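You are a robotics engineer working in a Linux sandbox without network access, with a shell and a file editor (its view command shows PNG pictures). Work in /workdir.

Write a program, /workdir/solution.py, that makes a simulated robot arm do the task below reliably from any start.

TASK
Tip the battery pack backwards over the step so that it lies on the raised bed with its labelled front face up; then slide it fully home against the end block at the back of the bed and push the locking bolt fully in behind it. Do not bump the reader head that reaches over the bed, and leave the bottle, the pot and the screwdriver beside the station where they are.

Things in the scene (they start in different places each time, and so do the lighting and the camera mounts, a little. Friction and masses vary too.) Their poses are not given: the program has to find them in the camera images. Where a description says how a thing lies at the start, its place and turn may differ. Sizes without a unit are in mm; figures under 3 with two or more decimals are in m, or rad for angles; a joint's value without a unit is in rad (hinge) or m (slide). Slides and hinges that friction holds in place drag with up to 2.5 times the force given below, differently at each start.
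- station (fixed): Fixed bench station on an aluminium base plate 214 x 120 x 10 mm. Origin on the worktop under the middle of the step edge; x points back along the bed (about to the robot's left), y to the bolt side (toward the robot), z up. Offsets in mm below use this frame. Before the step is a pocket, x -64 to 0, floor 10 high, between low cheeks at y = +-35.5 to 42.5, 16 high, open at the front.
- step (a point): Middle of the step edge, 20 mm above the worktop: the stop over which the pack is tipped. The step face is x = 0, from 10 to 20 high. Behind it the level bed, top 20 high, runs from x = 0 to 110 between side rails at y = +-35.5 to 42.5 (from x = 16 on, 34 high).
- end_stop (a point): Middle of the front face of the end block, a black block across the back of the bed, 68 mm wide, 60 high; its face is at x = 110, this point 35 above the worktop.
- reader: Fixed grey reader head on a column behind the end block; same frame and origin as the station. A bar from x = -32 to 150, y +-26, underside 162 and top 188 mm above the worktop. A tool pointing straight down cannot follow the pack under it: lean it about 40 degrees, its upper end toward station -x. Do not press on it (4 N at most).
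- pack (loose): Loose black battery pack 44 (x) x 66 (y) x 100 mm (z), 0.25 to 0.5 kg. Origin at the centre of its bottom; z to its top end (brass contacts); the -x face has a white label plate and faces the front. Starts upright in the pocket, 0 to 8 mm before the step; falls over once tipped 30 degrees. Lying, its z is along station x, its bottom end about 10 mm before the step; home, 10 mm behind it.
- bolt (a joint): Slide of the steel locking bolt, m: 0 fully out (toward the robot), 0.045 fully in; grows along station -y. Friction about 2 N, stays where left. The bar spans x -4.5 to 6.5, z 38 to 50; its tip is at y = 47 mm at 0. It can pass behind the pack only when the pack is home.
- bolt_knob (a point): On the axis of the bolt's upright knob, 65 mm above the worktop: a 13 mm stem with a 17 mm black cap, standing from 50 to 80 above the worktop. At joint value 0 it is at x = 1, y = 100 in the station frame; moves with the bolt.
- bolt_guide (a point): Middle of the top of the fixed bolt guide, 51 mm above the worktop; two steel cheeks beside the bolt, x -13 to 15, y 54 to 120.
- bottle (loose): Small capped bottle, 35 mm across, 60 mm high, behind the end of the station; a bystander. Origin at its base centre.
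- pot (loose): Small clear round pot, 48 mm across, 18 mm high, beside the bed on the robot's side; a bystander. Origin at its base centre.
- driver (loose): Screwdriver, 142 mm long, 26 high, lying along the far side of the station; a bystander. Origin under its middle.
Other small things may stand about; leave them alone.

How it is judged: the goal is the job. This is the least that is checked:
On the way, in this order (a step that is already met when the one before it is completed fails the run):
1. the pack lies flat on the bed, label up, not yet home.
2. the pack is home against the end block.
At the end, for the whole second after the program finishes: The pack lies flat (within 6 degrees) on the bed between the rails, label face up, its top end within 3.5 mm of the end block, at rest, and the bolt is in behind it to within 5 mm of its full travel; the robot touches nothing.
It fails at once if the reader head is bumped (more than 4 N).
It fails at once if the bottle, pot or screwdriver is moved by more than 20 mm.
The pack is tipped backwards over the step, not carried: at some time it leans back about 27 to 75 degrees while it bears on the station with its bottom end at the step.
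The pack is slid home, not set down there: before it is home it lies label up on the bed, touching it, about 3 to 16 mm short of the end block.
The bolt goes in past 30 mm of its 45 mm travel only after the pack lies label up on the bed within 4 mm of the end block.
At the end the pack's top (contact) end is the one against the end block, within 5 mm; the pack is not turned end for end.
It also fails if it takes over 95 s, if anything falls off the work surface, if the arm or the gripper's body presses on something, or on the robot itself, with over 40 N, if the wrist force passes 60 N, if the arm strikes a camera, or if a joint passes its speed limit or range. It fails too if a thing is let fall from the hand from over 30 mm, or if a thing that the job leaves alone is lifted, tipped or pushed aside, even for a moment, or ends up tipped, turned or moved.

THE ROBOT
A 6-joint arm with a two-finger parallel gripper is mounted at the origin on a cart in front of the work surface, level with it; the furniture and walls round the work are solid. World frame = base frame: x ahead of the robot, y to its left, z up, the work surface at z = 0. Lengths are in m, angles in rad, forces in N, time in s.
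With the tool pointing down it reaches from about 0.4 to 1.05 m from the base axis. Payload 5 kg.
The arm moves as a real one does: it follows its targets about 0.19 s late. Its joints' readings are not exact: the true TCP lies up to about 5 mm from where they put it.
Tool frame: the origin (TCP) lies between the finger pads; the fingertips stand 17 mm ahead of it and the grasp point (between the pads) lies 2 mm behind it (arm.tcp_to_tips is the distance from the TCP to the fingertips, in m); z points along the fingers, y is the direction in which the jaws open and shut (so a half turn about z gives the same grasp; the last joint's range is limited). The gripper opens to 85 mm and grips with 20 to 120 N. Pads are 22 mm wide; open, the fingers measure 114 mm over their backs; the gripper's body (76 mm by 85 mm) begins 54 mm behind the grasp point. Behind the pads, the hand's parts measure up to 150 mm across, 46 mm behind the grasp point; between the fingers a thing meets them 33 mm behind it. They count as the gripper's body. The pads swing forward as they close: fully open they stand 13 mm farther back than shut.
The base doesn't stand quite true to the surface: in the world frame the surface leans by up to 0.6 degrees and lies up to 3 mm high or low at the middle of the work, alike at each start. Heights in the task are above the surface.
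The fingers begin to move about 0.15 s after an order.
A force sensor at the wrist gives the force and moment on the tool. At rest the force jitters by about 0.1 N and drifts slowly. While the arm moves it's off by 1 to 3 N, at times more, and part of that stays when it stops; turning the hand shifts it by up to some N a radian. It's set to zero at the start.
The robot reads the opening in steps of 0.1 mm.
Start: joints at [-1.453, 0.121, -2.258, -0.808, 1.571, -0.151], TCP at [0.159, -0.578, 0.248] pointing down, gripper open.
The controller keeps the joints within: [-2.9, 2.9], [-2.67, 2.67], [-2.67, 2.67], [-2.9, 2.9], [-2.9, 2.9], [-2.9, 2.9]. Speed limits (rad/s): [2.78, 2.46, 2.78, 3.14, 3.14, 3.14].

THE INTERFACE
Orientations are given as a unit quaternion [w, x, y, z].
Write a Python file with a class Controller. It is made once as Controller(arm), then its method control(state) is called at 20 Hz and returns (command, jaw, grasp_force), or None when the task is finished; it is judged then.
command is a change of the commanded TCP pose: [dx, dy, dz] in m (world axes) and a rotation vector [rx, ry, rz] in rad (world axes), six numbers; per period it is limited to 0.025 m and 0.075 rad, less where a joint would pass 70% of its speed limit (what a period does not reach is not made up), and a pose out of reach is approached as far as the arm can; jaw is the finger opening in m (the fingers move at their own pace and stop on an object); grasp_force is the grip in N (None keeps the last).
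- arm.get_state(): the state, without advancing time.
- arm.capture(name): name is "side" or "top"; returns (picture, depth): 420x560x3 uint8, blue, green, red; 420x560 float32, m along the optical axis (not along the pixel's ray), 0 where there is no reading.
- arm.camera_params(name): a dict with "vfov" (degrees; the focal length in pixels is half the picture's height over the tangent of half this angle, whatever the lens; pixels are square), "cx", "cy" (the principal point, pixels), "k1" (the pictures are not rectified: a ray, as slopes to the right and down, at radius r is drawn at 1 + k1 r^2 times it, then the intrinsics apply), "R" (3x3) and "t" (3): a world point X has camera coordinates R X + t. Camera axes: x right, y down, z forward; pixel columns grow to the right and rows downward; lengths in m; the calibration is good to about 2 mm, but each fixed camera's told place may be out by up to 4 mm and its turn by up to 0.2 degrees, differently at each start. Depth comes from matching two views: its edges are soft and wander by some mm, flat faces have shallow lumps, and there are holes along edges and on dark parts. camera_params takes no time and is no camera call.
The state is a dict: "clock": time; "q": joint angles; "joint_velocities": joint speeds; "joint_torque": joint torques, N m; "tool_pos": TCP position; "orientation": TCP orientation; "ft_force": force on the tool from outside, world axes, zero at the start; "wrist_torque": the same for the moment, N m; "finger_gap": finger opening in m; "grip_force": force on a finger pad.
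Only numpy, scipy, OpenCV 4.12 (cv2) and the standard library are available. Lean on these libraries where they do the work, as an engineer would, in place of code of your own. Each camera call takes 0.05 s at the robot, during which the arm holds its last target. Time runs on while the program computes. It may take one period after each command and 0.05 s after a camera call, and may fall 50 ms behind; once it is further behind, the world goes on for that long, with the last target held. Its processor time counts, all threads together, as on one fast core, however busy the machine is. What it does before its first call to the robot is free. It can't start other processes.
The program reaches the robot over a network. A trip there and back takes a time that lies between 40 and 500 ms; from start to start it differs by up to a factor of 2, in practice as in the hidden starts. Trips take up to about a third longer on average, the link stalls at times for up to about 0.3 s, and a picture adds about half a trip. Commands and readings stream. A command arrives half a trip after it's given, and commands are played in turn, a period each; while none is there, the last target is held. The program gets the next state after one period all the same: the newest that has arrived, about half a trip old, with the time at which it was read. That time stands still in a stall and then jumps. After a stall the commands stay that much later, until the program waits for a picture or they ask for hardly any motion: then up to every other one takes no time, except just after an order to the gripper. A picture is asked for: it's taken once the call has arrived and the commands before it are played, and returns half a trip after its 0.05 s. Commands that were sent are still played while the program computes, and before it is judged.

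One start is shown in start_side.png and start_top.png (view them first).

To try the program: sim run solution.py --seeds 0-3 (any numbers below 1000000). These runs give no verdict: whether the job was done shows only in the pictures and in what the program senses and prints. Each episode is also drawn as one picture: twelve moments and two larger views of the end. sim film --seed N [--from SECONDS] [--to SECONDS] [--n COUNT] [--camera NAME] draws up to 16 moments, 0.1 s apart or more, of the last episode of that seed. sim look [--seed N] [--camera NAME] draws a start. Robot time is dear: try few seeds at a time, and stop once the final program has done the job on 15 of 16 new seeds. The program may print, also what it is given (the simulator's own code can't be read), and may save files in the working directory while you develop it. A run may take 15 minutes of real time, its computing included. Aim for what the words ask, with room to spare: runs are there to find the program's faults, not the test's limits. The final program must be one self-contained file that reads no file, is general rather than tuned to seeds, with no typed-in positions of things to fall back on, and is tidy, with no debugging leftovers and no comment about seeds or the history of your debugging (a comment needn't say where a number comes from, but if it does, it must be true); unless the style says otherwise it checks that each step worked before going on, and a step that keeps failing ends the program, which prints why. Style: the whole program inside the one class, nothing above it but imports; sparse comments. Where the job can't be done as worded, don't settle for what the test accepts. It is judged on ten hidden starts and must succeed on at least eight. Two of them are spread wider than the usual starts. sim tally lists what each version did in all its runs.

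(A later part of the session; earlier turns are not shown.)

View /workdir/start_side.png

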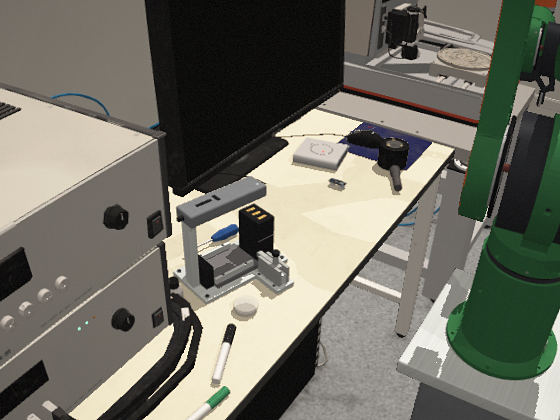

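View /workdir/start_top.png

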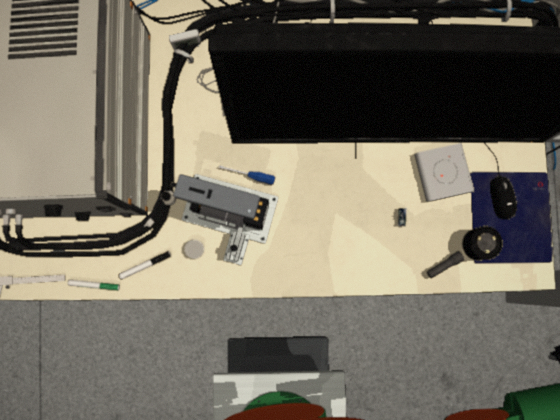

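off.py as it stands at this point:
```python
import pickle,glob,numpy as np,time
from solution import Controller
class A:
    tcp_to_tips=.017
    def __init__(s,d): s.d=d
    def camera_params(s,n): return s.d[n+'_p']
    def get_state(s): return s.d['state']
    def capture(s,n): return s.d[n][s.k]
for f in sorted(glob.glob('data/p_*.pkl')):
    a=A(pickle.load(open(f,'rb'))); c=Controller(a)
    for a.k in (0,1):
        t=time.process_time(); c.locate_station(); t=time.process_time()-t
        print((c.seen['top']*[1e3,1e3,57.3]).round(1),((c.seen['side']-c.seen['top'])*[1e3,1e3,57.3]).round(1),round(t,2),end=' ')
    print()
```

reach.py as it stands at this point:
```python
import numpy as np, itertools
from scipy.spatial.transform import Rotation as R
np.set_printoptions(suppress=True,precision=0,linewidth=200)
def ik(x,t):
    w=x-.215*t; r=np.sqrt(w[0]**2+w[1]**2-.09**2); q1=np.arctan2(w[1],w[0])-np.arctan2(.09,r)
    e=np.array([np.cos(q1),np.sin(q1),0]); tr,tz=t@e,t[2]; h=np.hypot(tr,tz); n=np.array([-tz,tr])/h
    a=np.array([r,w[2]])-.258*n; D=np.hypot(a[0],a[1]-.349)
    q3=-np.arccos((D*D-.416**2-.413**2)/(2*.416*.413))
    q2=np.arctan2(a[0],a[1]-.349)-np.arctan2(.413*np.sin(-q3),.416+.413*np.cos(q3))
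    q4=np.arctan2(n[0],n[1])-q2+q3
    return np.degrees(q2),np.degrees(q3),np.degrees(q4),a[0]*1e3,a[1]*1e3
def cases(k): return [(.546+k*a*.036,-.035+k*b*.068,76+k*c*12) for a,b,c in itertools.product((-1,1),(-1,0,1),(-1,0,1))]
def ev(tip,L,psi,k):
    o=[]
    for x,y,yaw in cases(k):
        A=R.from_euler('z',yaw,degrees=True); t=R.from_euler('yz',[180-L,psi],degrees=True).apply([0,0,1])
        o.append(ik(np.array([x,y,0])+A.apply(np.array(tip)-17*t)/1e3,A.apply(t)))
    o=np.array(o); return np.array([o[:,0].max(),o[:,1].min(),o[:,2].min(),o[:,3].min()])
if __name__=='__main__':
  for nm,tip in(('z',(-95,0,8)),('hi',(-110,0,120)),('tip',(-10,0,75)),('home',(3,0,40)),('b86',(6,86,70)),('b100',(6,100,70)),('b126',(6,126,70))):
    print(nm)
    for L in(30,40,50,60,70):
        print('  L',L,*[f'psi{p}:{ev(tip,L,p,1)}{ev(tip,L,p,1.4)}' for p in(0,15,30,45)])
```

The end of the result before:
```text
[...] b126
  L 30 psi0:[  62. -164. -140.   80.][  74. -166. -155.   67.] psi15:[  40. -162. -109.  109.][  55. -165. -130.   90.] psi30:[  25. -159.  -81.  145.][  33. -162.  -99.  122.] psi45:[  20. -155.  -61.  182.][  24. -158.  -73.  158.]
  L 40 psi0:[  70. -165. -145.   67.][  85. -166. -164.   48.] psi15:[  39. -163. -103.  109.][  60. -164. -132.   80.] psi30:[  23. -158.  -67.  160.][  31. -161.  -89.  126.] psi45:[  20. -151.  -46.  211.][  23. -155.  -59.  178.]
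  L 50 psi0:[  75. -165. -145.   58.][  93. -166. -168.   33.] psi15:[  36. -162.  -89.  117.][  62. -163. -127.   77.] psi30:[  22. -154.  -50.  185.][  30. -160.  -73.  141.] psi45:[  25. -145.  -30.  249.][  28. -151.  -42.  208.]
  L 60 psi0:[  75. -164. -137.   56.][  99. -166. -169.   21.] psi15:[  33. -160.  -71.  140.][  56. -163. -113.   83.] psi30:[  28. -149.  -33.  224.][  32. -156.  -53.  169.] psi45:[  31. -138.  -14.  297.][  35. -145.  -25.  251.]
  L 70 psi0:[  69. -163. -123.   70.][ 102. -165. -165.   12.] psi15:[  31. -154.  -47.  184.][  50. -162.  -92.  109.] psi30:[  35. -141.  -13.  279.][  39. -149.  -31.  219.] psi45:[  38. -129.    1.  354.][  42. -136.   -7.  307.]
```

```bash
cd /workdir; cat > solution.py <<'E'
import cv2
import numpy as np
from scipy.spatial.transform import Rotation


class Controller:
    """Tips the pack, slides it home and shoots the bolt, all by pushing with the shut, leaning hand.

    Positions are in mm in the station frame. The hand is placed by its "nose", the upper
    front edge of the fingertips. The cameras find the station; touch corrects the rest.
    """

    class Failure(Exception):
        pass

    X, Y, Z = np.eye(3)
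    PERIOD = 0.05
    TRIES = 2

    PAD_WIDTH, FINGER_THICKNESS = 22.0, 7.0
    PACK_LEAN, BOLT_LEAN = np.radians([50, 65])
    PACK_FRONT, PACK_HOME, STEP_HEIGHT = -44.0, 10.0, 20.0
    KNOB_X, KNOB_OUT, KNOB_IN, KNOB_RADIUS, KNOB_TOP = 1.0, 100.0, 55.0, 8.5, 80.0

    # Contact is stiff and readings are late, so a feeling move keeps its target
    # only this many mm ahead of the last reading, which bounds the force.
    LEAD_TOUCH, LEAD_PUSH = 1.2, 2.4
    COLLISION_FORCE = 20.0

    def __init__(self, arm):
        self.arm = arm
        self.cameras = {name: arm.camera_params(name) for name in ("top", "side")}
        self.rays = {name: self.pixel_rays(cam) for name, cam in self.cameras.items()}
        self.state = arm.get_state()
        self.target = self.state["tool_pos"].copy()
        self.target_turn = Rotation.from_quat(self.state["orientation"], scalar_first=True)
        self.seen = {}
        self.origin = self.axes = self.hand = self.nose_offset = None
        self.script = self.job()

    def control(self, state):
        self.state = state
        try:
            return next(self.script), 0.0, 40.0
        except StopIteration:
            return None

    # The job

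    def job(self):
        try:
            self.locate_station()
            yield from self.approach()
            yield from self.find_worktop()
            yield from self.seat_pack()
            yield from self.tip_pack()
            yield from self.slide_home()
            yield from self.shoot_bolt()
            print("Done: the pack is home and the bolt is in.")
        except self.Failure as failure:
            print("Stopped:", failure)

    def approach(self):
        stops = [(-120, 0, 110), (-85, 0, 17), (-11, 0, 80), (self.PACK_HOME, 0, 48)]
        self.pose_hand(self.PACK_LEAN, self.choose_swing(self.PACK_LEAN, lambda swing: stops))
        yield from self.move(stops[0], speed=200)

    def find_worktop(self):
        touching = self.PAD_WIDTH * np.sin(self.PACK_LEAN)
        yield from self.move((-85, 0, touching + 9))
        contact = yield from self.feel(-self.Z, -(touching - 12), 4)
        if contact is None:
            raise self.Failure("the worktop was not felt")
        print("z", contact[2] - touching)
        self.shift_station(self.Z * (contact[2] - touching))

    def seat_pack(self):
        """Pushed this low the pack cannot tip: it slides and squares up against the step."""
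        yield from self.move((-85, 0, 34))
        yield from self.move((self.PACK_FRONT - 12, 0, 34))
        contact = yield from self.feel(self.X, self.PACK_FRONT + 14, 8)
        if contact is None:
            raise self.Failure("the pack was not felt against the step")
        print("x", contact[0] - self.PACK_FRONT)
        self.shift_station(self.X * (contact[0] - self.PACK_FRONT))
        yield from self.move((self.PACK_FRONT - 6, 0, 34))

    def tip_pack(self):
        for attempt in range(self.TRIES):
            angle = np.radians(36 + 4 * attempt)

            def arc(s):
                # Creeping up the face makes the finger's friction help the pack over.
                on_face = (self.PACK_FRONT - 3 * (1 - s), 0, 38 + 4 * s)
                return Rotation.from_euler("y", s * angle).apply(on_face) + self.STEP_HEIGHT * self.Z

            yield from self.move(arc(0) - 3 * self.X)
            yield from self.move(arc(0))
            yield from self.follow(lambda s: self.tcp_for(arc(s)), 4.0)
            yield from self.move((-38, 0, 70))
            yield from self.settle()
            if self.pack_lies_label_up():
                return
        raise self.Failure("the pack does not lie label up on the bed")

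    def slide_home(self):
        for _ in range(self.TRIES):
            yield from self.move((-24, 0, 48))
            contact = yield from self.feel(self.X, self.PACK_HOME + 4, 10, slow_from=self.PACK_HOME - 4)
            print("home", contact)
            if contact is not None and contact[0] > self.PACK_HOME - 2.5:
                return
        raise self.Failure("the pack did not come to rest at the end block")

    def shoot_bolt(self):
        def behind_knob(swing, knob_y):
            """The nose when the back of a finger lies against the knob."""
            beside = Rotation.from_euler("z", swing).apply([15, self.KNOB_RADIUS + self.FINGER_THICKNESS, 0])
            return beside + (self.KNOB_X, knob_y, 78)

        def stops(swing):
            start = behind_knob(swing, self.KNOB_OUT + 14)
            return [(-40, start[1], start[2]), start, behind_knob(swing, self.KNOB_IN)]

        yield from self.move((-35, 0, 55))
        swing = self.choose_swing(self.BOLT_LEAN, stops)
        clear, start, end = stops(swing)
        self.pose_hand(self.BOLT_LEAN, swing, by_corner=False)
        for _ in range(self.TRIES):
            yield from self.move(clear, speed=60)
            yield from self.move(start)
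            yield from self.move(end + 13 * self.Y, speed=12)
            contact = yield from self.feel(-self.Y, -(end[1] - 14), 12)
            print("bolt", contact, end)
            yield from self.move(end + 25 * self.Y)
            yield from self.move((-40, end[1] + 25, end[2]))
            yield from self.settle()
            if contact is not None and self.knob_position() < self.KNOB_IN + 4:
                return
        raise self.Failure("the bolt is not fully in")

    # Hand posture

    def pose_hand(self, lean, swing, by_corner=True):
        """Lean the hand's upper end toward -x and swing it about the vertical, away from the robot."""
        self.hand = Rotation.from_euler("yz", [np.pi - lean, swing])
        corner = -self.FINGER_THICKNESS if by_corner and swing > 0 else 0
        self.nose_offset = self.hand.apply([-self.PAD_WIDTH / 2, corner, self.arm.tcp_to_tips * 1e3])

    def choose_swing(self, lean, stops):
        """The station is at the arm's inner limit: take the least swing that leaves the arm room."""
        for swing in np.radians(np.arange(0, 50, 5)):
            self.pose_hand(lean, swing, by_corner=False)
            axis = (self.axes * self.hand).apply(self.Z)
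            if all(self.arm_has_room(self.tcp_for(nose), axis) for nose in stops(swing)):
                print("swing", np.degrees(swing))
                return swing
        raise self.Failure("the station is too close to the arm's base")

    @staticmethod
    def arm_has_room(tcp, axis):
        """Whether the elbow stays off its limit and the forearm's end off the base column."""
        shoulder_height, upper_arm, forearm, side_offset, wrist_link, hand = 0.349, 0.416, 0.413, 0.09, 0.258, 0.215
        wrist = tcp - hand * axis
        radius = np.sqrt(wrist[0] ** 2 + wrist[1] ** 2 - side_offset ** 2)
        heading = np.arctan2(wrist[1], wrist[0]) - np.arctan2(side_offset, radius)
        link = np.array([-axis[2], axis[0] * np.cos(heading) + axis[1] * np.sin(heading)])
        out, up = np.array([radius, wrist[2] - shoulder_height]) - wrist_link * link / np.linalg.norm(link)
        cos_elbow = (out ** 2 + up ** 2 - upper_arm ** 2 - forearm ** 2) / (2 * upper_arm * forearm)
        return cos_elbow > np.cos(np.radians(147)) and out > 0.21

    # Motion

    def shift_station(self, offset):
        self.origin = self.origin + self.axes.apply(offset) / 1e3

    def tcp_for(self, nose):
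        return self.origin + self.axes.apply(nose - self.nose_offset) / 1e3

    def nose(self):
        return self.axes.inv().apply(self.state["tool_pos"] - self.origin) * 1e3 + self.nose_offset

    def command(self, position, turn=None):
        turn = self.target_turn if turn is None else turn
        change = np.r_[position - self.target, (turn * self.target_turn.inv()).as_rotvec()]
        self.target, self.target_turn = position, turn
        return change

    def check_collision(self):
        if np.linalg.norm(self.state["ft_force"]) > self.COLLISION_FORCE:
            back = self.state["tool_pos"]
            for position in np.linspace(self.target, back, 6)[1:]:
                yield self.command(position)
            raise self.Failure("the hand ran into something")

    def follow(self, path, duration):
        """Run along path(0..1), minimum-jerk, while turning the hand to its set posture."""
        start = self.target_turn
        turn = (self.axes * self.hand * start.inv()).as_rotvec()
        duration = max(duration, np.linalg.norm(turn) / 0.25)
        for t in np.linspace(0, 1, int(duration / self.PERIOD) + 1)[1:]:
            s = t ** 3 * (10 - 15 * t + 6 * t * t)
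            yield from self.check_collision()
            yield self.command(path(s), Rotation.from_rotvec(s * turn) * start)

    def move(self, nose, speed=60):
        start, way = self.target, self.tcp_for(nose) - self.target
        yield from self.follow(lambda s: start + s * way, 0.7 + np.linalg.norm(way) * 1e3 / speed)

    def settle(self):
        calm = 0
        for _ in range(80):
            yield from self.check_collision()
            calm = calm + 1 if np.linalg.norm(self.state["tool_pos"] - self.target) < 0.0012 else 0
            if calm == 8:
                return
            yield np.zeros(6)
        raise self.Failure("the arm did not reach its target")

    def feel(self, direction, stop_at, force, slow_from=-np.inf):
        """Advance until resisted by force, then ease off; return the nose at contact, or None.

        stop_at and slow_from are coordinates along direction.
        """
        yield from self.settle()
        way = self.axes.apply(direction)
        start, first, rest = self.target, self.nose() @ direction, self.state["ft_force"]
        sent = 0.0
        while (rest - self.state["ft_force"]) @ way < force:
            now = self.nose() @ direction
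            if now > stop_at:
                return None
            lead = np.clip(slow_from - now, self.LEAD_TOUCH, self.LEAD_PUSH)
            sent += np.clip(now - first + lead - sent, 0, lead / 10)
            yield self.command(start + way * sent / 1e3)
        contact = self.nose()
        for back in np.linspace(sent, contact @ direction - first - 1.0, 4)[1:]:
            yield self.command(start + way * back / 1e3)
        for _ in range(40):
            if (contact - self.nose()) @ direction > 0.4:
                break
            yield np.zeros(6)
        return contact

    # Vision

    @staticmethod
    def intrinsics(cam):
        focal = 210 / np.tan(np.radians(cam["vfov"]) / 2)
        matrix = np.array([[focal, 0, cam["cx"]], [0, focal, cam["cy"]], [0, 0, 1]])
        return matrix, np.array([cam["k1"], 0, 0, 0])

    def pixel_rays(self, cam):
        pixels = np.dstack(np.meshgrid(np.arange(560.0), np.arange(420.0))).reshape(-1, 1, 2)
        slopes = cv2.undistortPoints(pixels, *self.intrinsics(cam)).reshape(420, 560, 2)
        return np.dstack([slopes, np.ones((420, 560))]) @ cam["R"]

    def cloud(self, name, depth):
        cam = self.cameras[name]
        return self.rays[name] * np.where(depth > 0, depth, np.nan)[..., None] - cam["t"] @ cam["R"]

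    def project(self, name, poses, points):
        """Pixels of station points, one row for each station pose (x, y, yaw)."""
        x, y, yaw = np.atleast_2d(poses).T[..., None]
        px, py, pz = np.asarray(points, float).T / 1e3
        c, s = np.cos(yaw), np.sin(yaw)
        world = np.stack(np.broadcast_arrays(x + c * px - s * py, y + s * px + c * py, pz), -1)
        cam = self.cameras[name]
        matrix, lens = self.intrinsics(cam)
        local = world @ cam["R"].T + cam["t"]
        slopes = local[..., :2] / local[..., 2:]
        slopes *= 1 + lens[0] * (slopes ** 2).sum(-1, keepdims=True)
        return (slopes * matrix[0, 0] + matrix[:2, 2]).astype(np.float32)

    def find_reader(self, depth):
        """Rough station pose from the reader's top, a plateau in the top camera's depth."""
        points = self.cloud("top", depth)
        level = np.abs(points[..., 2] - 0.188) < 0.025
        mask = cv2.morphologyEx(level.astype(np.uint8), cv2.MORPH_CLOSE, np.ones((3, 3)))
        mask = cv2.morphologyEx(mask, cv2.MORPH_OPEN, np.ones((5, 5)))
        _, labels, stats, _ = cv2.connectedComponentsWithStats(mask)
        best, pose = 0.05, None
        for label in 1 + np.flatnonzero(stats[1:, cv2.CC_STAT_AREA] > 500):
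            flat = points[(labels == label) & level, :2]
            spread, axes = np.linalg.eigh(np.cov(flat.T))
            misfit = np.abs(np.sqrt(12 * spread) - [0.052, 0.182]).sum()
            if misfit < best:
                back = axes[:, 1] * np.sign(axes[1, 1])
                best, pose = misfit, np.r_[flat.mean(0) - 0.059 * back, np.arctan2(back[1], back[0])]
        return pose

    def fit_reader(self, name, picture, pose):
        """Refine the pose on the reader's outline and the two dark marks on its top."""
        def outline(x0, x1, half_width):
            corners = [(x0, -half_width, 188), (x1, -half_width, 188), (x1, half_width, 188), (x0, half_width, 188)]
            return list(zip(corners, corners[1:] + corners[:1]))

        edges = outline(-32, 150, 26) + outline(70, 78, 10) + outline(85, 120, 4) + [((-32, 26, 162), (130, 26, 162))]
        lines = [np.linspace(a, b, 4 + int(np.linalg.norm(np.subtract(a, b)) / 6))[1:-1] for a, b in edges]
        points = np.vstack(lines)
        along = np.vstack([np.gradient(self.project(name, pose, line)[0], axis=0) for line in lines])
        across = along[:, ::-1] * np.float32([0.7, -0.7]) / np.linalg.norm(along, axis=1, keepdims=True)
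        shade = cv2.GaussianBlur(np.log(picture.astype(np.float32) + 25), (0, 0), 0.7)
        for step, turn, count in ((0.002, 0.015, 7 if name == "top" else 11), (0.001, 0.008, 3), (0.0003, 0.003, 3)):
            shifts = np.arange(-count, count + 1) * step
            poses = pose + np.stack(np.meshgrid(shifts, shifts, np.arange(-3, 4) * turn), -1).reshape(-1, 3)
            pixels = self.project(name, poses, points)
            contrast = (cv2.remap(shade, pixels + across, None, cv2.INTER_LINEAR)
                        - cv2.remap(shade, pixels - across, None, cv2.INTER_LINEAR))
            pose = poses[np.sqrt(np.linalg.norm(contrast, axis=-1)).mean(1).argmax()]
        return pose

    def locate_station(self):
        for _ in range(self.TRIES + 1):
            picture, depth = self.arm.capture("top")
            rough = self.find_reader(depth)
            if rough is None:
                continue
            top = self.fit_reader("top", picture, rough)
            side = self.fit_reader("side", self.arm.capture("side")[0], top)
            if np.linalg.norm((side - top)[:2]) < 0.025 and abs(side[2] - top[2]) < 0.05:
                # Each camera keeps its own pose for later checks, which cancels its mounting error.
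                self.seen = {"top": top, "side": side}
                x, y, yaw = 0.7 * top + 0.3 * side
                self.origin, self.axes = np.array([x, y, 0.0]), Rotation.from_euler("z", yaw)
                return
        raise self.Failure("the station was not found")

    def pack_lies_label_up(self):
        self.arm.capture("side")
        return True

    def knob_position(self):
        self.arm.capture("top")
        self.arm.capture("side")
        return 55
E
python3 off.py
cat > dry.py <<'E'
import pickle,glob,numpy as np,itertools,io,contextlib
from scipy.spatial.transform import Rotation as R
from solution import Controller
from reach import ik,cases
from off0 import A
np.set_printoptions(suppress=True,precision=0,linewidth=200)
d=pickle.load(open(sorted(glob.glob('data/p_*'))[0],'rb')); a=A(d); c0=Controller(a)
X=np.vstack([c0.cloud(n,d[n][0][1]).reshape(-1,3) for n in('top','side')]); X=X[np.isfinite(X[:,0])]
for z in(.05,.1,.15,.2,.25,.3):
    m=(X[:,0]>.64)&(X[:,1]<-.1)&(X[:,1]>-.5)&(abs(X[:,2]-z)<.015); print(z,np.percentile(X[m,0],[1,10,50])*1e3)
g=lambda a,b,n:np.linspace(a,b,n)
body=np.array([(x,y,z) for x in g(-38,38,5) for y in g(-42,42,7) for z in g(-56,-230,30)]+[(x,y,z) for x in(-20,20) for y in g(-70,70,15) for z in g(-40,-70,4)])
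def dist(P,lo,hi): return np.linalg.norm(np.maximum(0,np.maximum(np.array(lo)-P,P-hi)),axis=1).min()
for x,y,yaw in cases(1.4)+[(.546,-.035,76)]:
    c=Controller(a); c.origin=np.array([x,y,0]); c.axes=R.from_euler('z',yaw,degrees=True); c.locate_station=lambda:0
    c.pack_lies_label_up=lambda:True; c.knob_position=lambda:55
    def feel(direction,stop,f,slow_from=0,c=c):
        n=c.nose(); tgt={2:-16.85,0:-44 if n[0]<-40 else 10,1:stop-14}[int(abs(direction).argmax())]
        yield from c.move(n+direction*(tgt-n@direction)); return c.nose()
    c.feel=feel; J=[];cl=[];buf=io.StringIO()
    with contextlib.redirect_stdout(buf):
      while c.control(dict(tool_pos=c.target,ft_force=np.zeros(3))) is not None:
        t=c.target_turn.apply([0,0,1]); J.append(ik(c.target,t))
        P=c.axes.inv().apply(c.target_turn.apply(body)+(c.target-c.origin)*1e3)
        cl.append((dist(P,(-32,-26,162),(150,26,188)),dist(P,(-13,54,0),(15,120,80)),P[:,2].min(),-(c.target-.3*t)[0]*1e3))
    J=np.array(J); print(np.array([x*1e3,y*1e3,yaw]),[l[6:10] for l in buf.getvalue().split('\n') if l[:2] in('sw','St')],'q2,q3,out',np.array([J[:,0].max(),J[:,1].min(),J[:,3].min()]),J[:,1].argmin(),len(J),'dq',(abs(np.diff(J[:,:3],axis=0)).max(0)*20),'reader,guide,z,wristx',np.min(cl,0))
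E
sed '/^for f/,$d' off.py | sed 's/s.d=d/s.d=d; s.k=0/' > off0.py; python3 dry.py
```

```text
[525.9 -85.   63.9] [-5.3  7.6  1.8] 0.24 [525.9 -84.9  63.9] [-5.6  7.6  1.7] 0.2 
[573.1  -8.4  87.7] [  2.6 -10.   -0.3] 0.24 [573.2  -8.6  88.1] [ 2.6 -9.7 -0.7] 0.23 
[540.1 -25.2  79.1] [ 2.  -5.4 -1.3] 0.23 [540.1 -25.3  79. ] [ 2.3 -5.6 -1. ] 0.21 
[552.9 -30.4  68.3] [-3.   6.3 -1.5] 0.25 [553.2 -30.4  68.3] [-3.3  6.  -1.6] 0.28 
[514.2 -33.   66.7] [4.3 0.  0.7] 0.23 [514.5 -32.8  66.8] [3.7 0.  0.4] 0.22 
[ 514.7 -101.6   71.5] [ 3.  -4.7  0.3] 0.24 [ 514.6 -101.9   71.5] [ 3.  -4.6  0.3] 0.19 
[567.5  -7.8  73.8] [ 1.4 -2.7 -0.2] 0.22 [567.7  -8.   73.8] [ 1.3 -2.3 -0.3] 0.2 
[531.3  20.6  83.6] [  7.4 -12.    1.9] 0.19 [531.4  20.8  83.7] [  7.3 -12.3   1.8] 0.21 
[575.2  30.6  70.4] [ 2.  -1.7 -0.3] 0.21 [575.3  30.9  70.4] [ 1.7 -2.  -0.3] 0.21 
[581.1  -7.4  83.2] [-8.7  9.3  0.2] 0.23 [581.4  -7.4  83.4] [-9.   9.6  0.1] 0.22 
[537.7 -76.8  64.3] [17.  -3.7  0.5] 0.23 [537.8 -76.6  64.5] [17.  -3.7  0.6] 0.22 
[533.3 -66.8  68.1] [0.3 3.7 0.5] 0.23 [533.2 -66.7  67.8] [1.  3.3 1.1] 0.2 
0.05 [ 644.  705. 1061.]
0.1 [ 684.  690. 1174.]
0.15 [677. 683. 690.]
0.2 [683. 688. 694.]
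0.25 [685. 689. 695.]
0.3 [689. 693. 699.]
[ 496. -130.   59.] ['0.0', '14.9'] q2,q3,out [  39. -145.  238.] 538 707 dq [16.  6. 38.] reader,guide,z,wristx [  23.   19.   26. -373.]
[ 496. -130.   76.] ['0.0', '0.0'] q2,q3,out [  33. -141.  274.] 527 697 dq [10.  7. 21.] reader,guide,z,wristx [  23.   19.   26. -438.]
[ 496. -130.   93.] ['0.0', '0.0'] q2,q3,out [  36. -129.  335.] 0 688 dq [16. 12. 25.] reader,guide,z,wristx [  23.   19.   26. -514.]
[496. -35.  59.] ['14.9', '29.9'] q2,q3,out [  33. -146.  239.] 333 690 dq [17.  6. 33.] reader,guide,z,wristx [  19.    8.   26. -430.]
[496. -35.  76.] ['0.0', '10.0'] q2,q3,out [  33. -145.  246.] 526 695 dq [14.  5. 30.] reader,guide,z,wristx [  23.   19.   26. -438.]
[496. -35.  93.] ['0.0', '0.0'] q2,q3,out [  33. -138.  298.] 518 688 dq [15.  8. 24.] reader,guide,z,wristx [  23.   19.   26. -514.]
[496.  60.  59.] ['25.0', '40.0'] q2,q3,out [  34. -147.  234.] 456 683 dq [19.  8. 30.] reader,guide,z,wristx [  15.    2.   26. -478.]
[496.  60.  76.] ['10.0', '25.0'] q2,q3,out [  33. -145.  244.] 325 684 dq [16.  6. 33.] reader,guide,z,wristx [  20.   12.   26. -480.]
[496.  60.  93.] ['0.0', '5.0'] q2,q3,out [  32. -143.  259.] 523 693 dq [15.  6. 25.] reader,guide,z,wristx [  23.   19.   26. -514.]
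[ 596. -130.   59.] ['0.0', '5.0'] q2,q3,out [  46. -146.  239.] 540 710 dq [14.  8. 25.] reader,guide,z,wristx [  23.   19.   26. -474.]
[ 596. -130.   76.] ['0.0', '0.0'] q2,q3,out [  40. -133.  332.] 528 698 dq [14.  8. 19.] reader,guide,z,wristx [  23.   19.   26. -538.]
[ 596. -130.   93.] ['0.0', '0.0'] q2,q3,out [  43. -129.  335.] 0 688 dq [20. 20. 25.] reader,guide,z,wristx [  23.   19.   26. -614.]
[596. -35.  59.] ['0.0', '20.0'] q2,q3,out [  55. -143.  256.] 481 704 dq [21.  6. 47.] reader,guide,z,wristx [  23.   16.   26. -483.]
[596. -35.  76.] ['0.0', '0.0'] q2,q3,out [  40. -144.  257.] 528 698 dq [15.  7. 21.] reader,guide,z,wristx [  23.   19.   26. -538.]
[596. -35.  93.] ['0.0', '0.0'] q2,q3,out [  40. -130.  329.] 17 692 dq [18. 14. 22.] reader,guide,z,wristx [  23.   19.   26. -614.]
[596.  60.  59.] ['5.0', '25.0'] q2,q3,out [  59. -147.  225.] 71 699 dq [25.  8. 47.] reader,guide,z,wristx [  21.   12.   26. -506.]
[596.  60.  76.] ['0.0', '10.0'] q2,q3,out [  47. -144.  255.] 527 696 dq [18.  6. 32.] reader,guide,z,wristx [  23.   19.   26. -538.]
[596.  60.  93.] ['0.0', '0.0'] q2,q3,out [  39. -135.  312.] 529 699 dq [18. 10. 20.] reader,guide,z,wristx [  23.   19.   26. -614.]
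[546. -35.  76.] ['0.0', '5.0'] q2,q3,out [  36. -144.  253.] 528 698 dq [13.  6. 27.] reader,guide,z,wristx [  23.   19.   26. -488.]
```

```bash
cd /workdir; ./mk.sh; sim run dev.py --seeds 0-1
```

```text
seed 0: stopped at 32.82 s: the force at the wrist passed 60 N (32.82 s, 0.07 s of it while the program computed)
  peaks (forces smoothed over 0.04 s; joint_speed as a share of its limit): {'wrist_N': 61.19, 'joint_speed': 0.14}
  printed:
    swing 0.0
    z 0.3741621957903227
    x -2.0062233751099825
seed 1: stopped at 38.58 s: the force at the wrist passed 60 N (38.58 s, 0.1 s of it while the program computed)
  peaks (forces smoothed over 0.04 s; joint_speed as a share of its limit): {'wrist_N': 65.22, 'joint_speed': 0.15}
  printed:
    swing 0.0
    z 0.754247529901221
    x -1.1892843886212603
seed 0 drawn, picture: /workdir/pics/film_15_0.png
seed 1 drawn, picture: /workdir/pics/film_15_1.png
2 run
```

```bash
cd /workdir; ls logs; sim film --seed 0 --from 24 --to 32.8 --n 12 --camera side
```

View /workdir/pics/film_15_1.png

```text
1799214628855.pkl
picture: /workdir/pics/part_0_0.png
```

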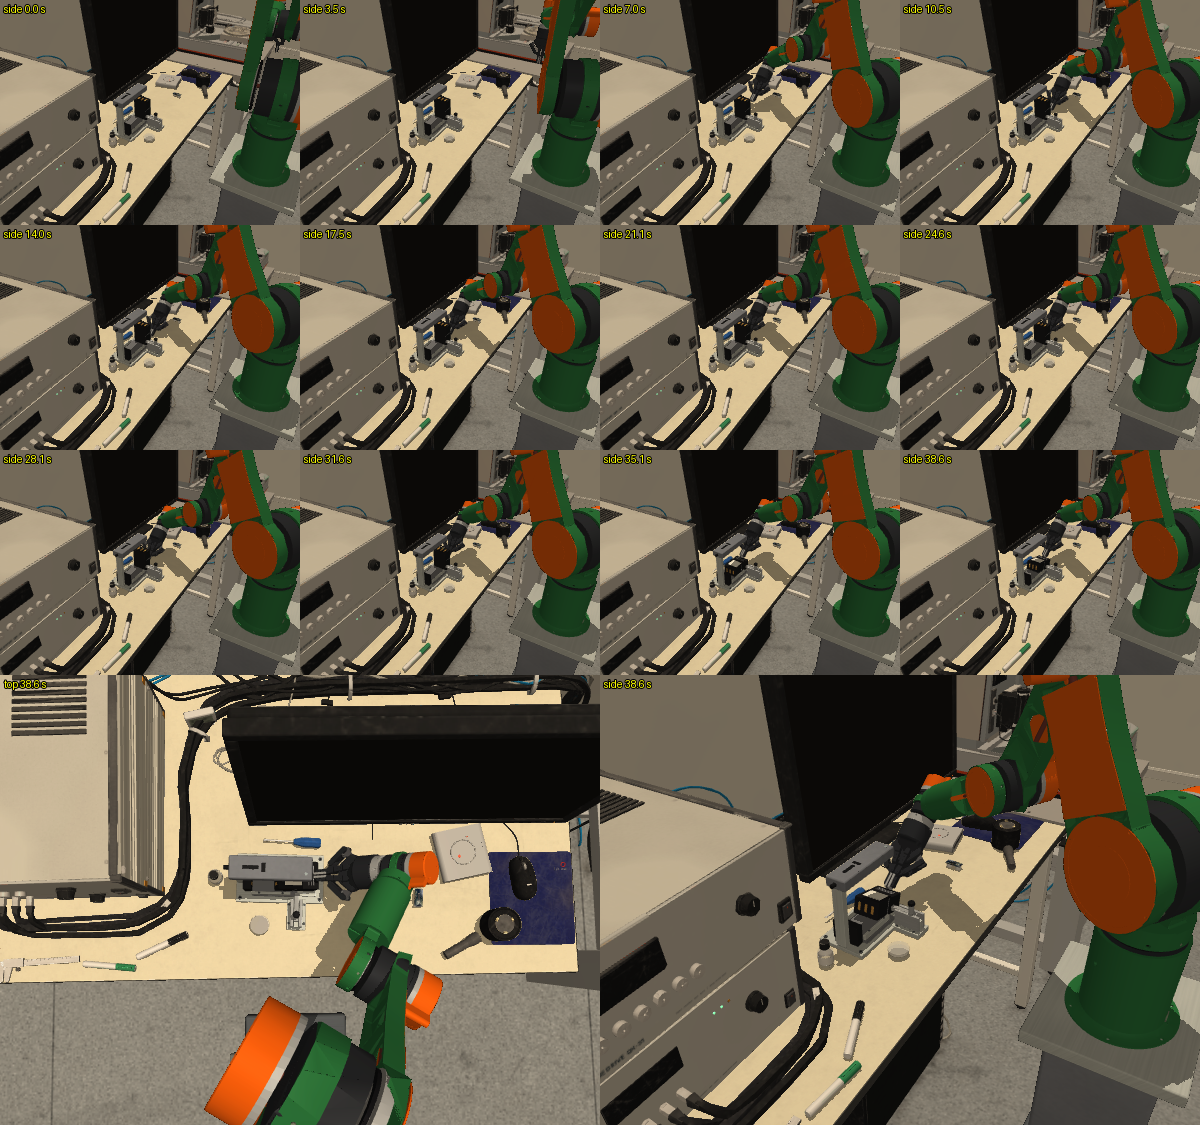

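View /workdir/pics/part_0_0.png

```bash
cd /workdir; sim film --seed 1 --from 33 --to 38.5 --n 16 --camera side; python3 -c "
import cv2;print(cv2.imread('pics/part_0_0.png').shape)"; ls pics
```

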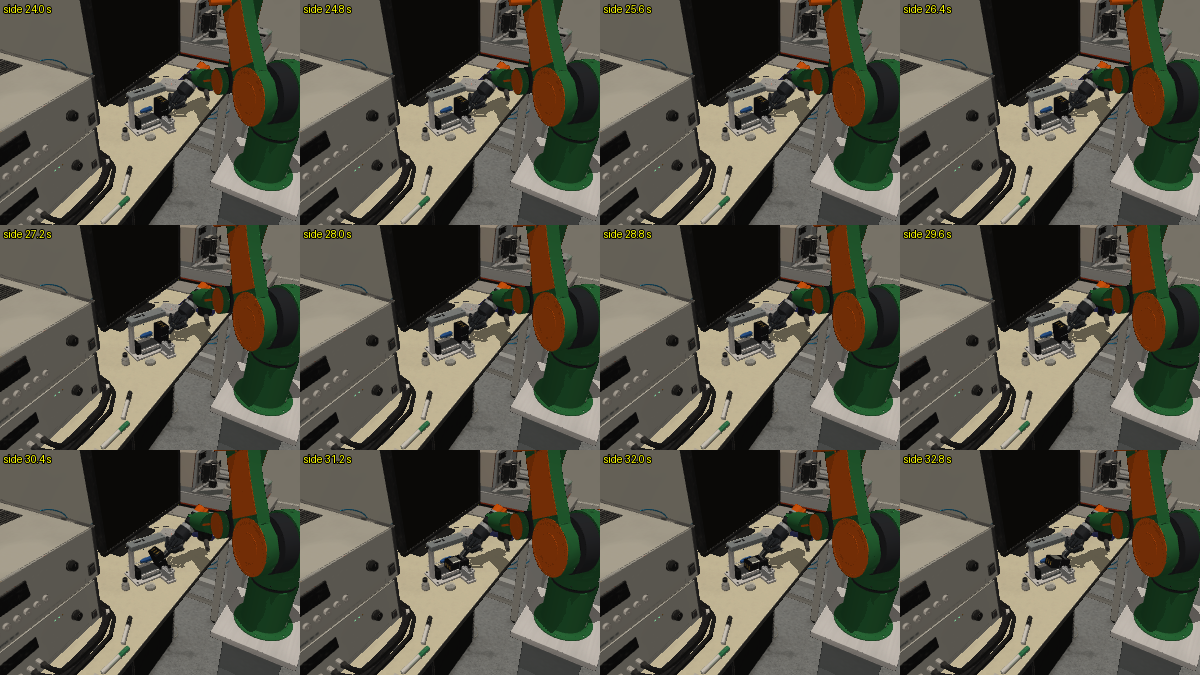

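```text
picture: /workdir/pics/part_1_1.png
(675, 1200, 3)
film_13_0.png
film_15_0.png
film_15_1.png
part_0_0.png
part_1_1.png
```

```bash
cd /workdir; cat > crop.py <<'E'
import cv2,sys,numpy as np
im=cv2.imread(sys.argv[1]); x,y=int(sys.argv[2]),int(sys.argv[3])
rows=min(im.shape[0]//225,4) if 'part' in sys.argv[1] else 3
cv2.imwrite('c.png',np.vstack([np.hstack([cv2.resize(im[r*225+y:r*225+y+65,c*300+x:c*300+x+80],None,fx=5,fy=5,interpolation=cv2.INTER_CUBIC) for c in range(4)]) for r in range(rows)]))
E
sim film --seed 0 --from 29.8 --to 32.8 --n 16 --camera side; python3 crop.py $(ls -t pics/part*|head -1) 120 75
```

View /workdir/c.png

```text
picture: /workdir/pics/part_2_0.png
```

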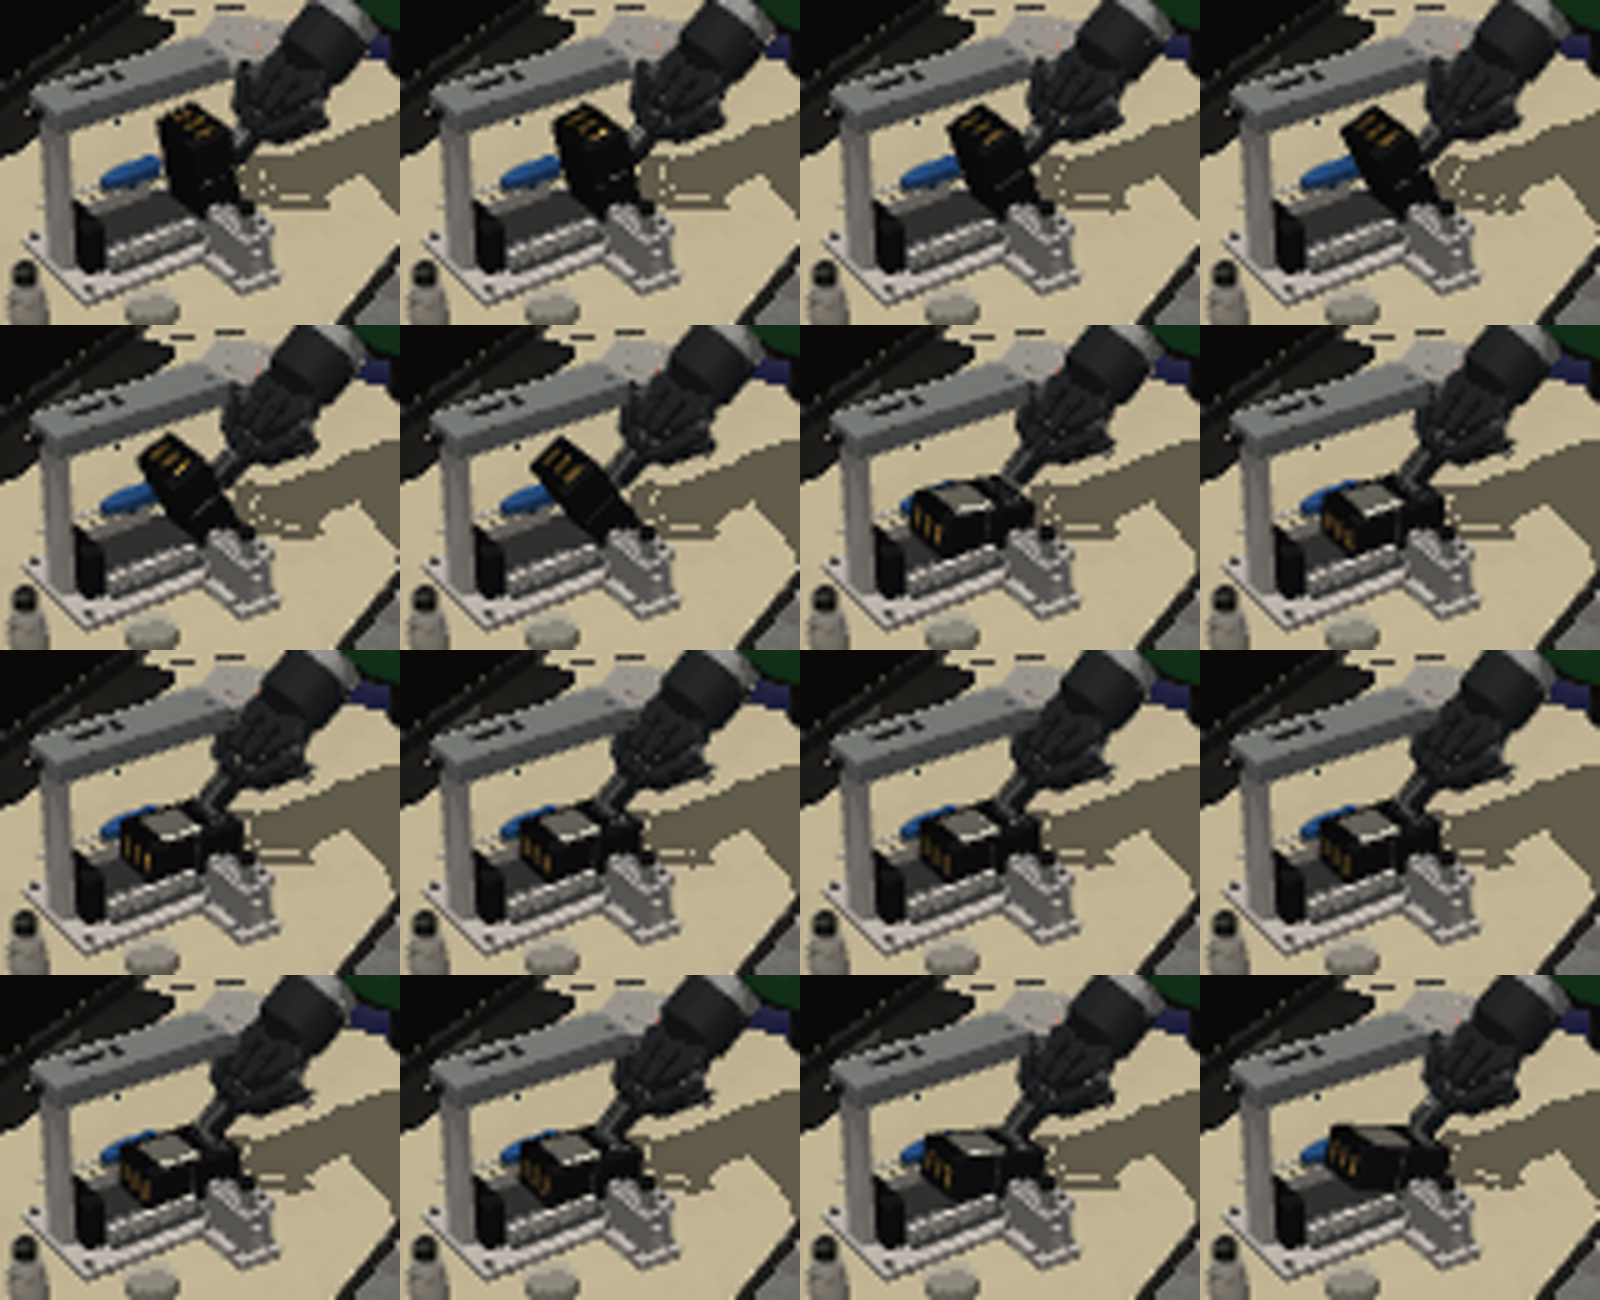

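```bash
cd /workdir; python3 - <<'E'
s=open('solution.py').read()
a=s.index('    def approach(self):'); b=s.index('    def find_worktop')
s=s[:a]+'''    def approach(self):
        stops = [(-120, 0, 110), (-85, 0, 17), (-5, 0, 90), (self.PACK_HOME, 0, 46)]
        self.swing = self.choose_swing(self.LOW_LEAN, lambda swing: stops)
        self.pose_hand(self.LOW_LEAN, self.swing)
        yield from self.move(stops[0], speed=200)

'''+s[b:]
s=s.replace("PACK_LEAN, BOLT_LEAN = np.radians([50, 65])","LOW_LEAN, PACK_LEAN, BOLT_LEAN = np.radians([50, 60, 65])")
s=s.replace("np.sin(self.PACK_LEAN)","np.sin(self.LOW_LEAN)")
s=s.replace("self.origin = self.axes = self.hand = self.nose_offset = None","self.origin = self.axes = self.hand = self.swing = self.nose_offset = None")
s=s.replace('''        yield from self.move((self.PACK_FRONT - 6, 0, 34))
''','''        yield from self.move((self.PACK_FRONT - 8, 0, 34))
''')
a=s.index('    def tip_pack(self):'); b=s.index('    def shoot_bolt')
s=s[:a]+'''    def tip_pack(self):
        """Roll the pack past its balance point, with the fingers above where its foot swings up."""
        self.pose_hand(self.PACK_LEAN, self.swing)
        for attempt in range(self.TRIES):
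            angle = np.radians(35 + 4 * attempt)

            def arc(s):
                # Creeping up the face makes the finger's friction help the pack over.
                on_face = (self.PACK_FRONT - 5 * (1 - s) ** 2, 0, 53 + 3 * s)
                return Rotation.from_euler("y", s * angle).apply(on_face) + self.STEP_HEIGHT * self.Z

            yield from self.move(arc(0))
            yield from self.follow(lambda s: self.tcp_for(arc(s)), 3.5)
            yield from self.move((-66, 0, arc(1)[2]))
            if self.pack_lies_label_up():
                return
        raise self.Failure("the pack does not lie label up on the bed")

    def slide_home(self):
        # The foot skids as the pack falls, so the pack may overhang the step by half its length.
        yield from self.move((-66, 0, 46))
        yield from self.move((self.PACK_HOME - 10, 0, 46), speed=22)
        for _ in range(self.TRIES):
            contact = yield from self.feel(self.X, self.PACK_HOME + 5, 10, slow_from=self.PACK_HOME - 3)
            print("home", contact)
            if contact is not None and contact[0] > self.PACK_HOME - 3:
                return
        raise self.Failure("the pack did not come to rest at the end block")

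'''+s[b:]
open('solution.py','w').write(s)
E
cat > mk.sh <<'E'
#!/bin/bash
cat solution.py - > dev.py <<'F'

import pickle, os, time
_Base = Controller
class _Arm:
    def __init__(s, arm, f): s.a=arm; s.f=f; s.tcp_to_tips=arm.tcp_to_tips; s.camera_params=arm.camera_params; s.get_state=arm.get_state
    def capture(s,n):
        r=s.a.capture(n); pickle.dump(('pic',n,r),s.f); return r
class Controller(_Base):
    def __init__(s, arm):
        fn='logs/%d.pkl'%int(time.time()*1000); print(fn); s.f=open(fn,'wb'); super().__init__(_Arm(arm,s.f)); pickle.dump(('cams',s.cameras),s.f)
    def control(s, st):
        r=super().control(st)
        g=s.script; names=[]
        while g is not None and hasattr(g,'gi_code'): names.append(g.gi_code.co_name); g=g.gi_yieldfrom
        if s.hand is not None: pickle.dump(('tick',st,s.target,names,s.origin,s.axes.as_matrix(),s.nose_offset,s.seen),s.f); s.f.flush()
        return r
F
E
mv logs/*.pkl data/first.pkl
cat > sh.py <<'E'
import pickle,sys,numpy as np
np.set_printoptions(suppress=True,linewidth=200,precision=1,floatmode='fixed')
def load(fn):
    o=[];f=open(fn,'rb')
    try:
        while 1:o.append(pickle.load(f))
    except Exception: return o
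if __name__=='__main__':
  k=int(sys.argv[2]); pat=sys.argv[3] if len(sys.argv)>3 else ''
  for i,(_,s,t,n,o,A,off,_) in enumerate([r for r in load(sys.argv[1]) if r[0]=='tick']):
    N=lambda p:(p-o)@A*1e3+off
    if i%k==0 and pat in '/'.join(n): print(i,'%.2f'%s['clock'],'/'.join(n[1:3]),N(t),N(s['tool_pos']),s['ft_force']@A,np.degrees(s['q']).round().astype(int) if len(sys.argv)>4 else '')
E
python3 dry.py | tail -19 | cut -c1-200; ./mk.sh; sim run dev.py --seeds 0-1
```

```text
[ 496. -130.   59.] ['0.0', '14.9'] q2,q3,out [  37. -145.  246.] 594 763 dq [16.  6. 35.] reader,guide,z,wristx [  24.   21.   26. -359.]
[ 496. -130.   76.] ['0.0', '0.0'] q2,q3,out [  33. -141.  274.] 583 753 dq [10. 10. 33.] reader,guide,z,wristx [  24.   22.   26. -430.]
[ 496. -130.   93.] ['0.0', '0.0'] q2,q3,out [  36. -129.  335.] 0 743 dq [16. 12. 30.] reader,guide,z,wristx [  24.   22.   26. -514.]
[496. -35.  59.] ['14.9', '29.9'] q2,q3,out [  32. -145.  247.] 578 745 dq [17.  7. 37.] reader,guide,z,wristx [  20.    8.   26. -430.]
[496. -35.  76.] ['0.0', '10.0'] q2,q3,out [  33. -145.  246.] 582 751 dq [14.  7. 35.] reader,guide,z,wristx [  24.   22.   26. -430.]
[496. -35.  93.] ['0.0', '0.0'] q2,q3,out [  33. -138.  298.] 573 743 dq [15. 11. 32.] reader,guide,z,wristx [  24.   22.   26. -514.]
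[496.  60.  59.] ['25.0', '40.0'] q2,q3,out [  33. -146.  236.] 98 738 dq [19.  8. 38.] reader,guide,z,wristx [  15.    2.   26. -478.]
[496.  60.  76.] ['10.0', '25.0'] q2,q3,out [  32. -144.  257.] 573 741 dq [16.  7. 36.] reader,guide,z,wristx [  21.   12.   26. -480.]
[496.  60.  93.] ['0.0', '5.0'] q2,q3,out [  32. -143.  259.] 578 748 dq [15.  9. 34.] reader,guide,z,wristx [  24.   22.   26. -514.]
[ 596. -130.   59.] ['0.0', '5.0'] q2,q3,out [  47. -146.  239.] 595 765 dq [14.  8. 25.] reader,guide,z,wristx [  24.   22.   26. -458.]
[ 596. -130.   76.] ['0.0', '0.0'] q2,q3,out [  40. -133.  332.] 583 753 dq [14.  8. 30.] reader,guide,z,wristx [  24.   22.   26. -531.]
[ 596. -130.   93.] ['0.0', '0.0'] q2,q3,out [  43. -129.  335.] 0 743 dq [20. 20. 30.] reader,guide,z,wristx [  24.   22.   26. -614.]
[596. -35.  59.] ['0.0', '20.0'] q2,q3,out [  59. -143.  264.] 591 759 dq [22.  6. 42.] reader,guide,z,wristx [  24.   16.   26. -483.]
[596. -35.  76.] ['0.0', '0.0'] q2,q3,out [  40. -144.  257.] 582 752 dq [15.  9. 30.] reader,guide,z,wristx [  24.   22.   26. -531.]
[596. -35.  93.] ['0.0', '0.0'] q2,q3,out [  40. -130.  329.] 17 747 dq [18. 14. 30.] reader,guide,z,wristx [  24.   22.   26. -614.]
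[596.  60.  59.] ['5.0', '25.0'] q2,q3,out [  65. -147.  231.] 71 754 dq [25.  8. 44.] reader,guide,z,wristx [  22.   12.   26. -506.]
[596.  60.  76.] ['0.0', '10.0'] q2,q3,out [  48. -144.  255.] 581 750 dq [18.  6. 25.] reader,guide,z,wristx [  24.   22.   26. -531.]
[596.  60.  93.] ['0.0', '0.0'] q2,q3,out [  39. -135.  312.] 584 754 dq [18. 10. 31.] reader,guide,z,wristx [  24.   22.   26. -614.]
[546. -35.  76.] ['0.0', '5.0'] q2,q3,out [  36. -144.  253.] 582 752 dq [13.  6. 33.] reader,guide,z,wristx [  24.   22.   26. -481.]
seed 0: ran (69.4 s, 0.07 s of it while the program computed)
  peaks (forces smoothed over 0.04 s; joint_speed as a share of its limit): {'wrist_N': 34.21, 'joint_speed': 0.18}
  printed:
    logs/1799215055400.pkl
    swing 0.0
    z 0.3741621957903227
    x -2.0062233751099825
    home [ 9.93282411 -0.5735768  46.52372203]
    swing 14.999999999999998
    bolt [11.38199072 77.22260057 78.17266685] [11.4771922  73.85413598 78.        ]
    Done: the pack is home and the bolt is in.
seed 1: ran (76.17 s, 0.07 s of it while the program computed)
  peaks (forces smoothed over 0.04 s; joint_speed as a share of its limit): {'wrist_N': 46.48, 'joint_speed': 0.17}
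  printed:
    logs/1799215055352.pkl
    swing 0.0
    z 0.8046479596813896
    x -1.213686083481349
    home [ 9.99264973 -0.41153056 46.68391973]
    swing 0.0
    bolt [15.77809862 74.66127217 78.25772095] [16.  70.5 78. ]
    Done: the pack is home and the bolt is in.
seed 0 drawn, picture: /workdir/pics/film_17_0.png
seed 1 drawn, picture: /workdir/pics/film_17_1.png
2 run
```

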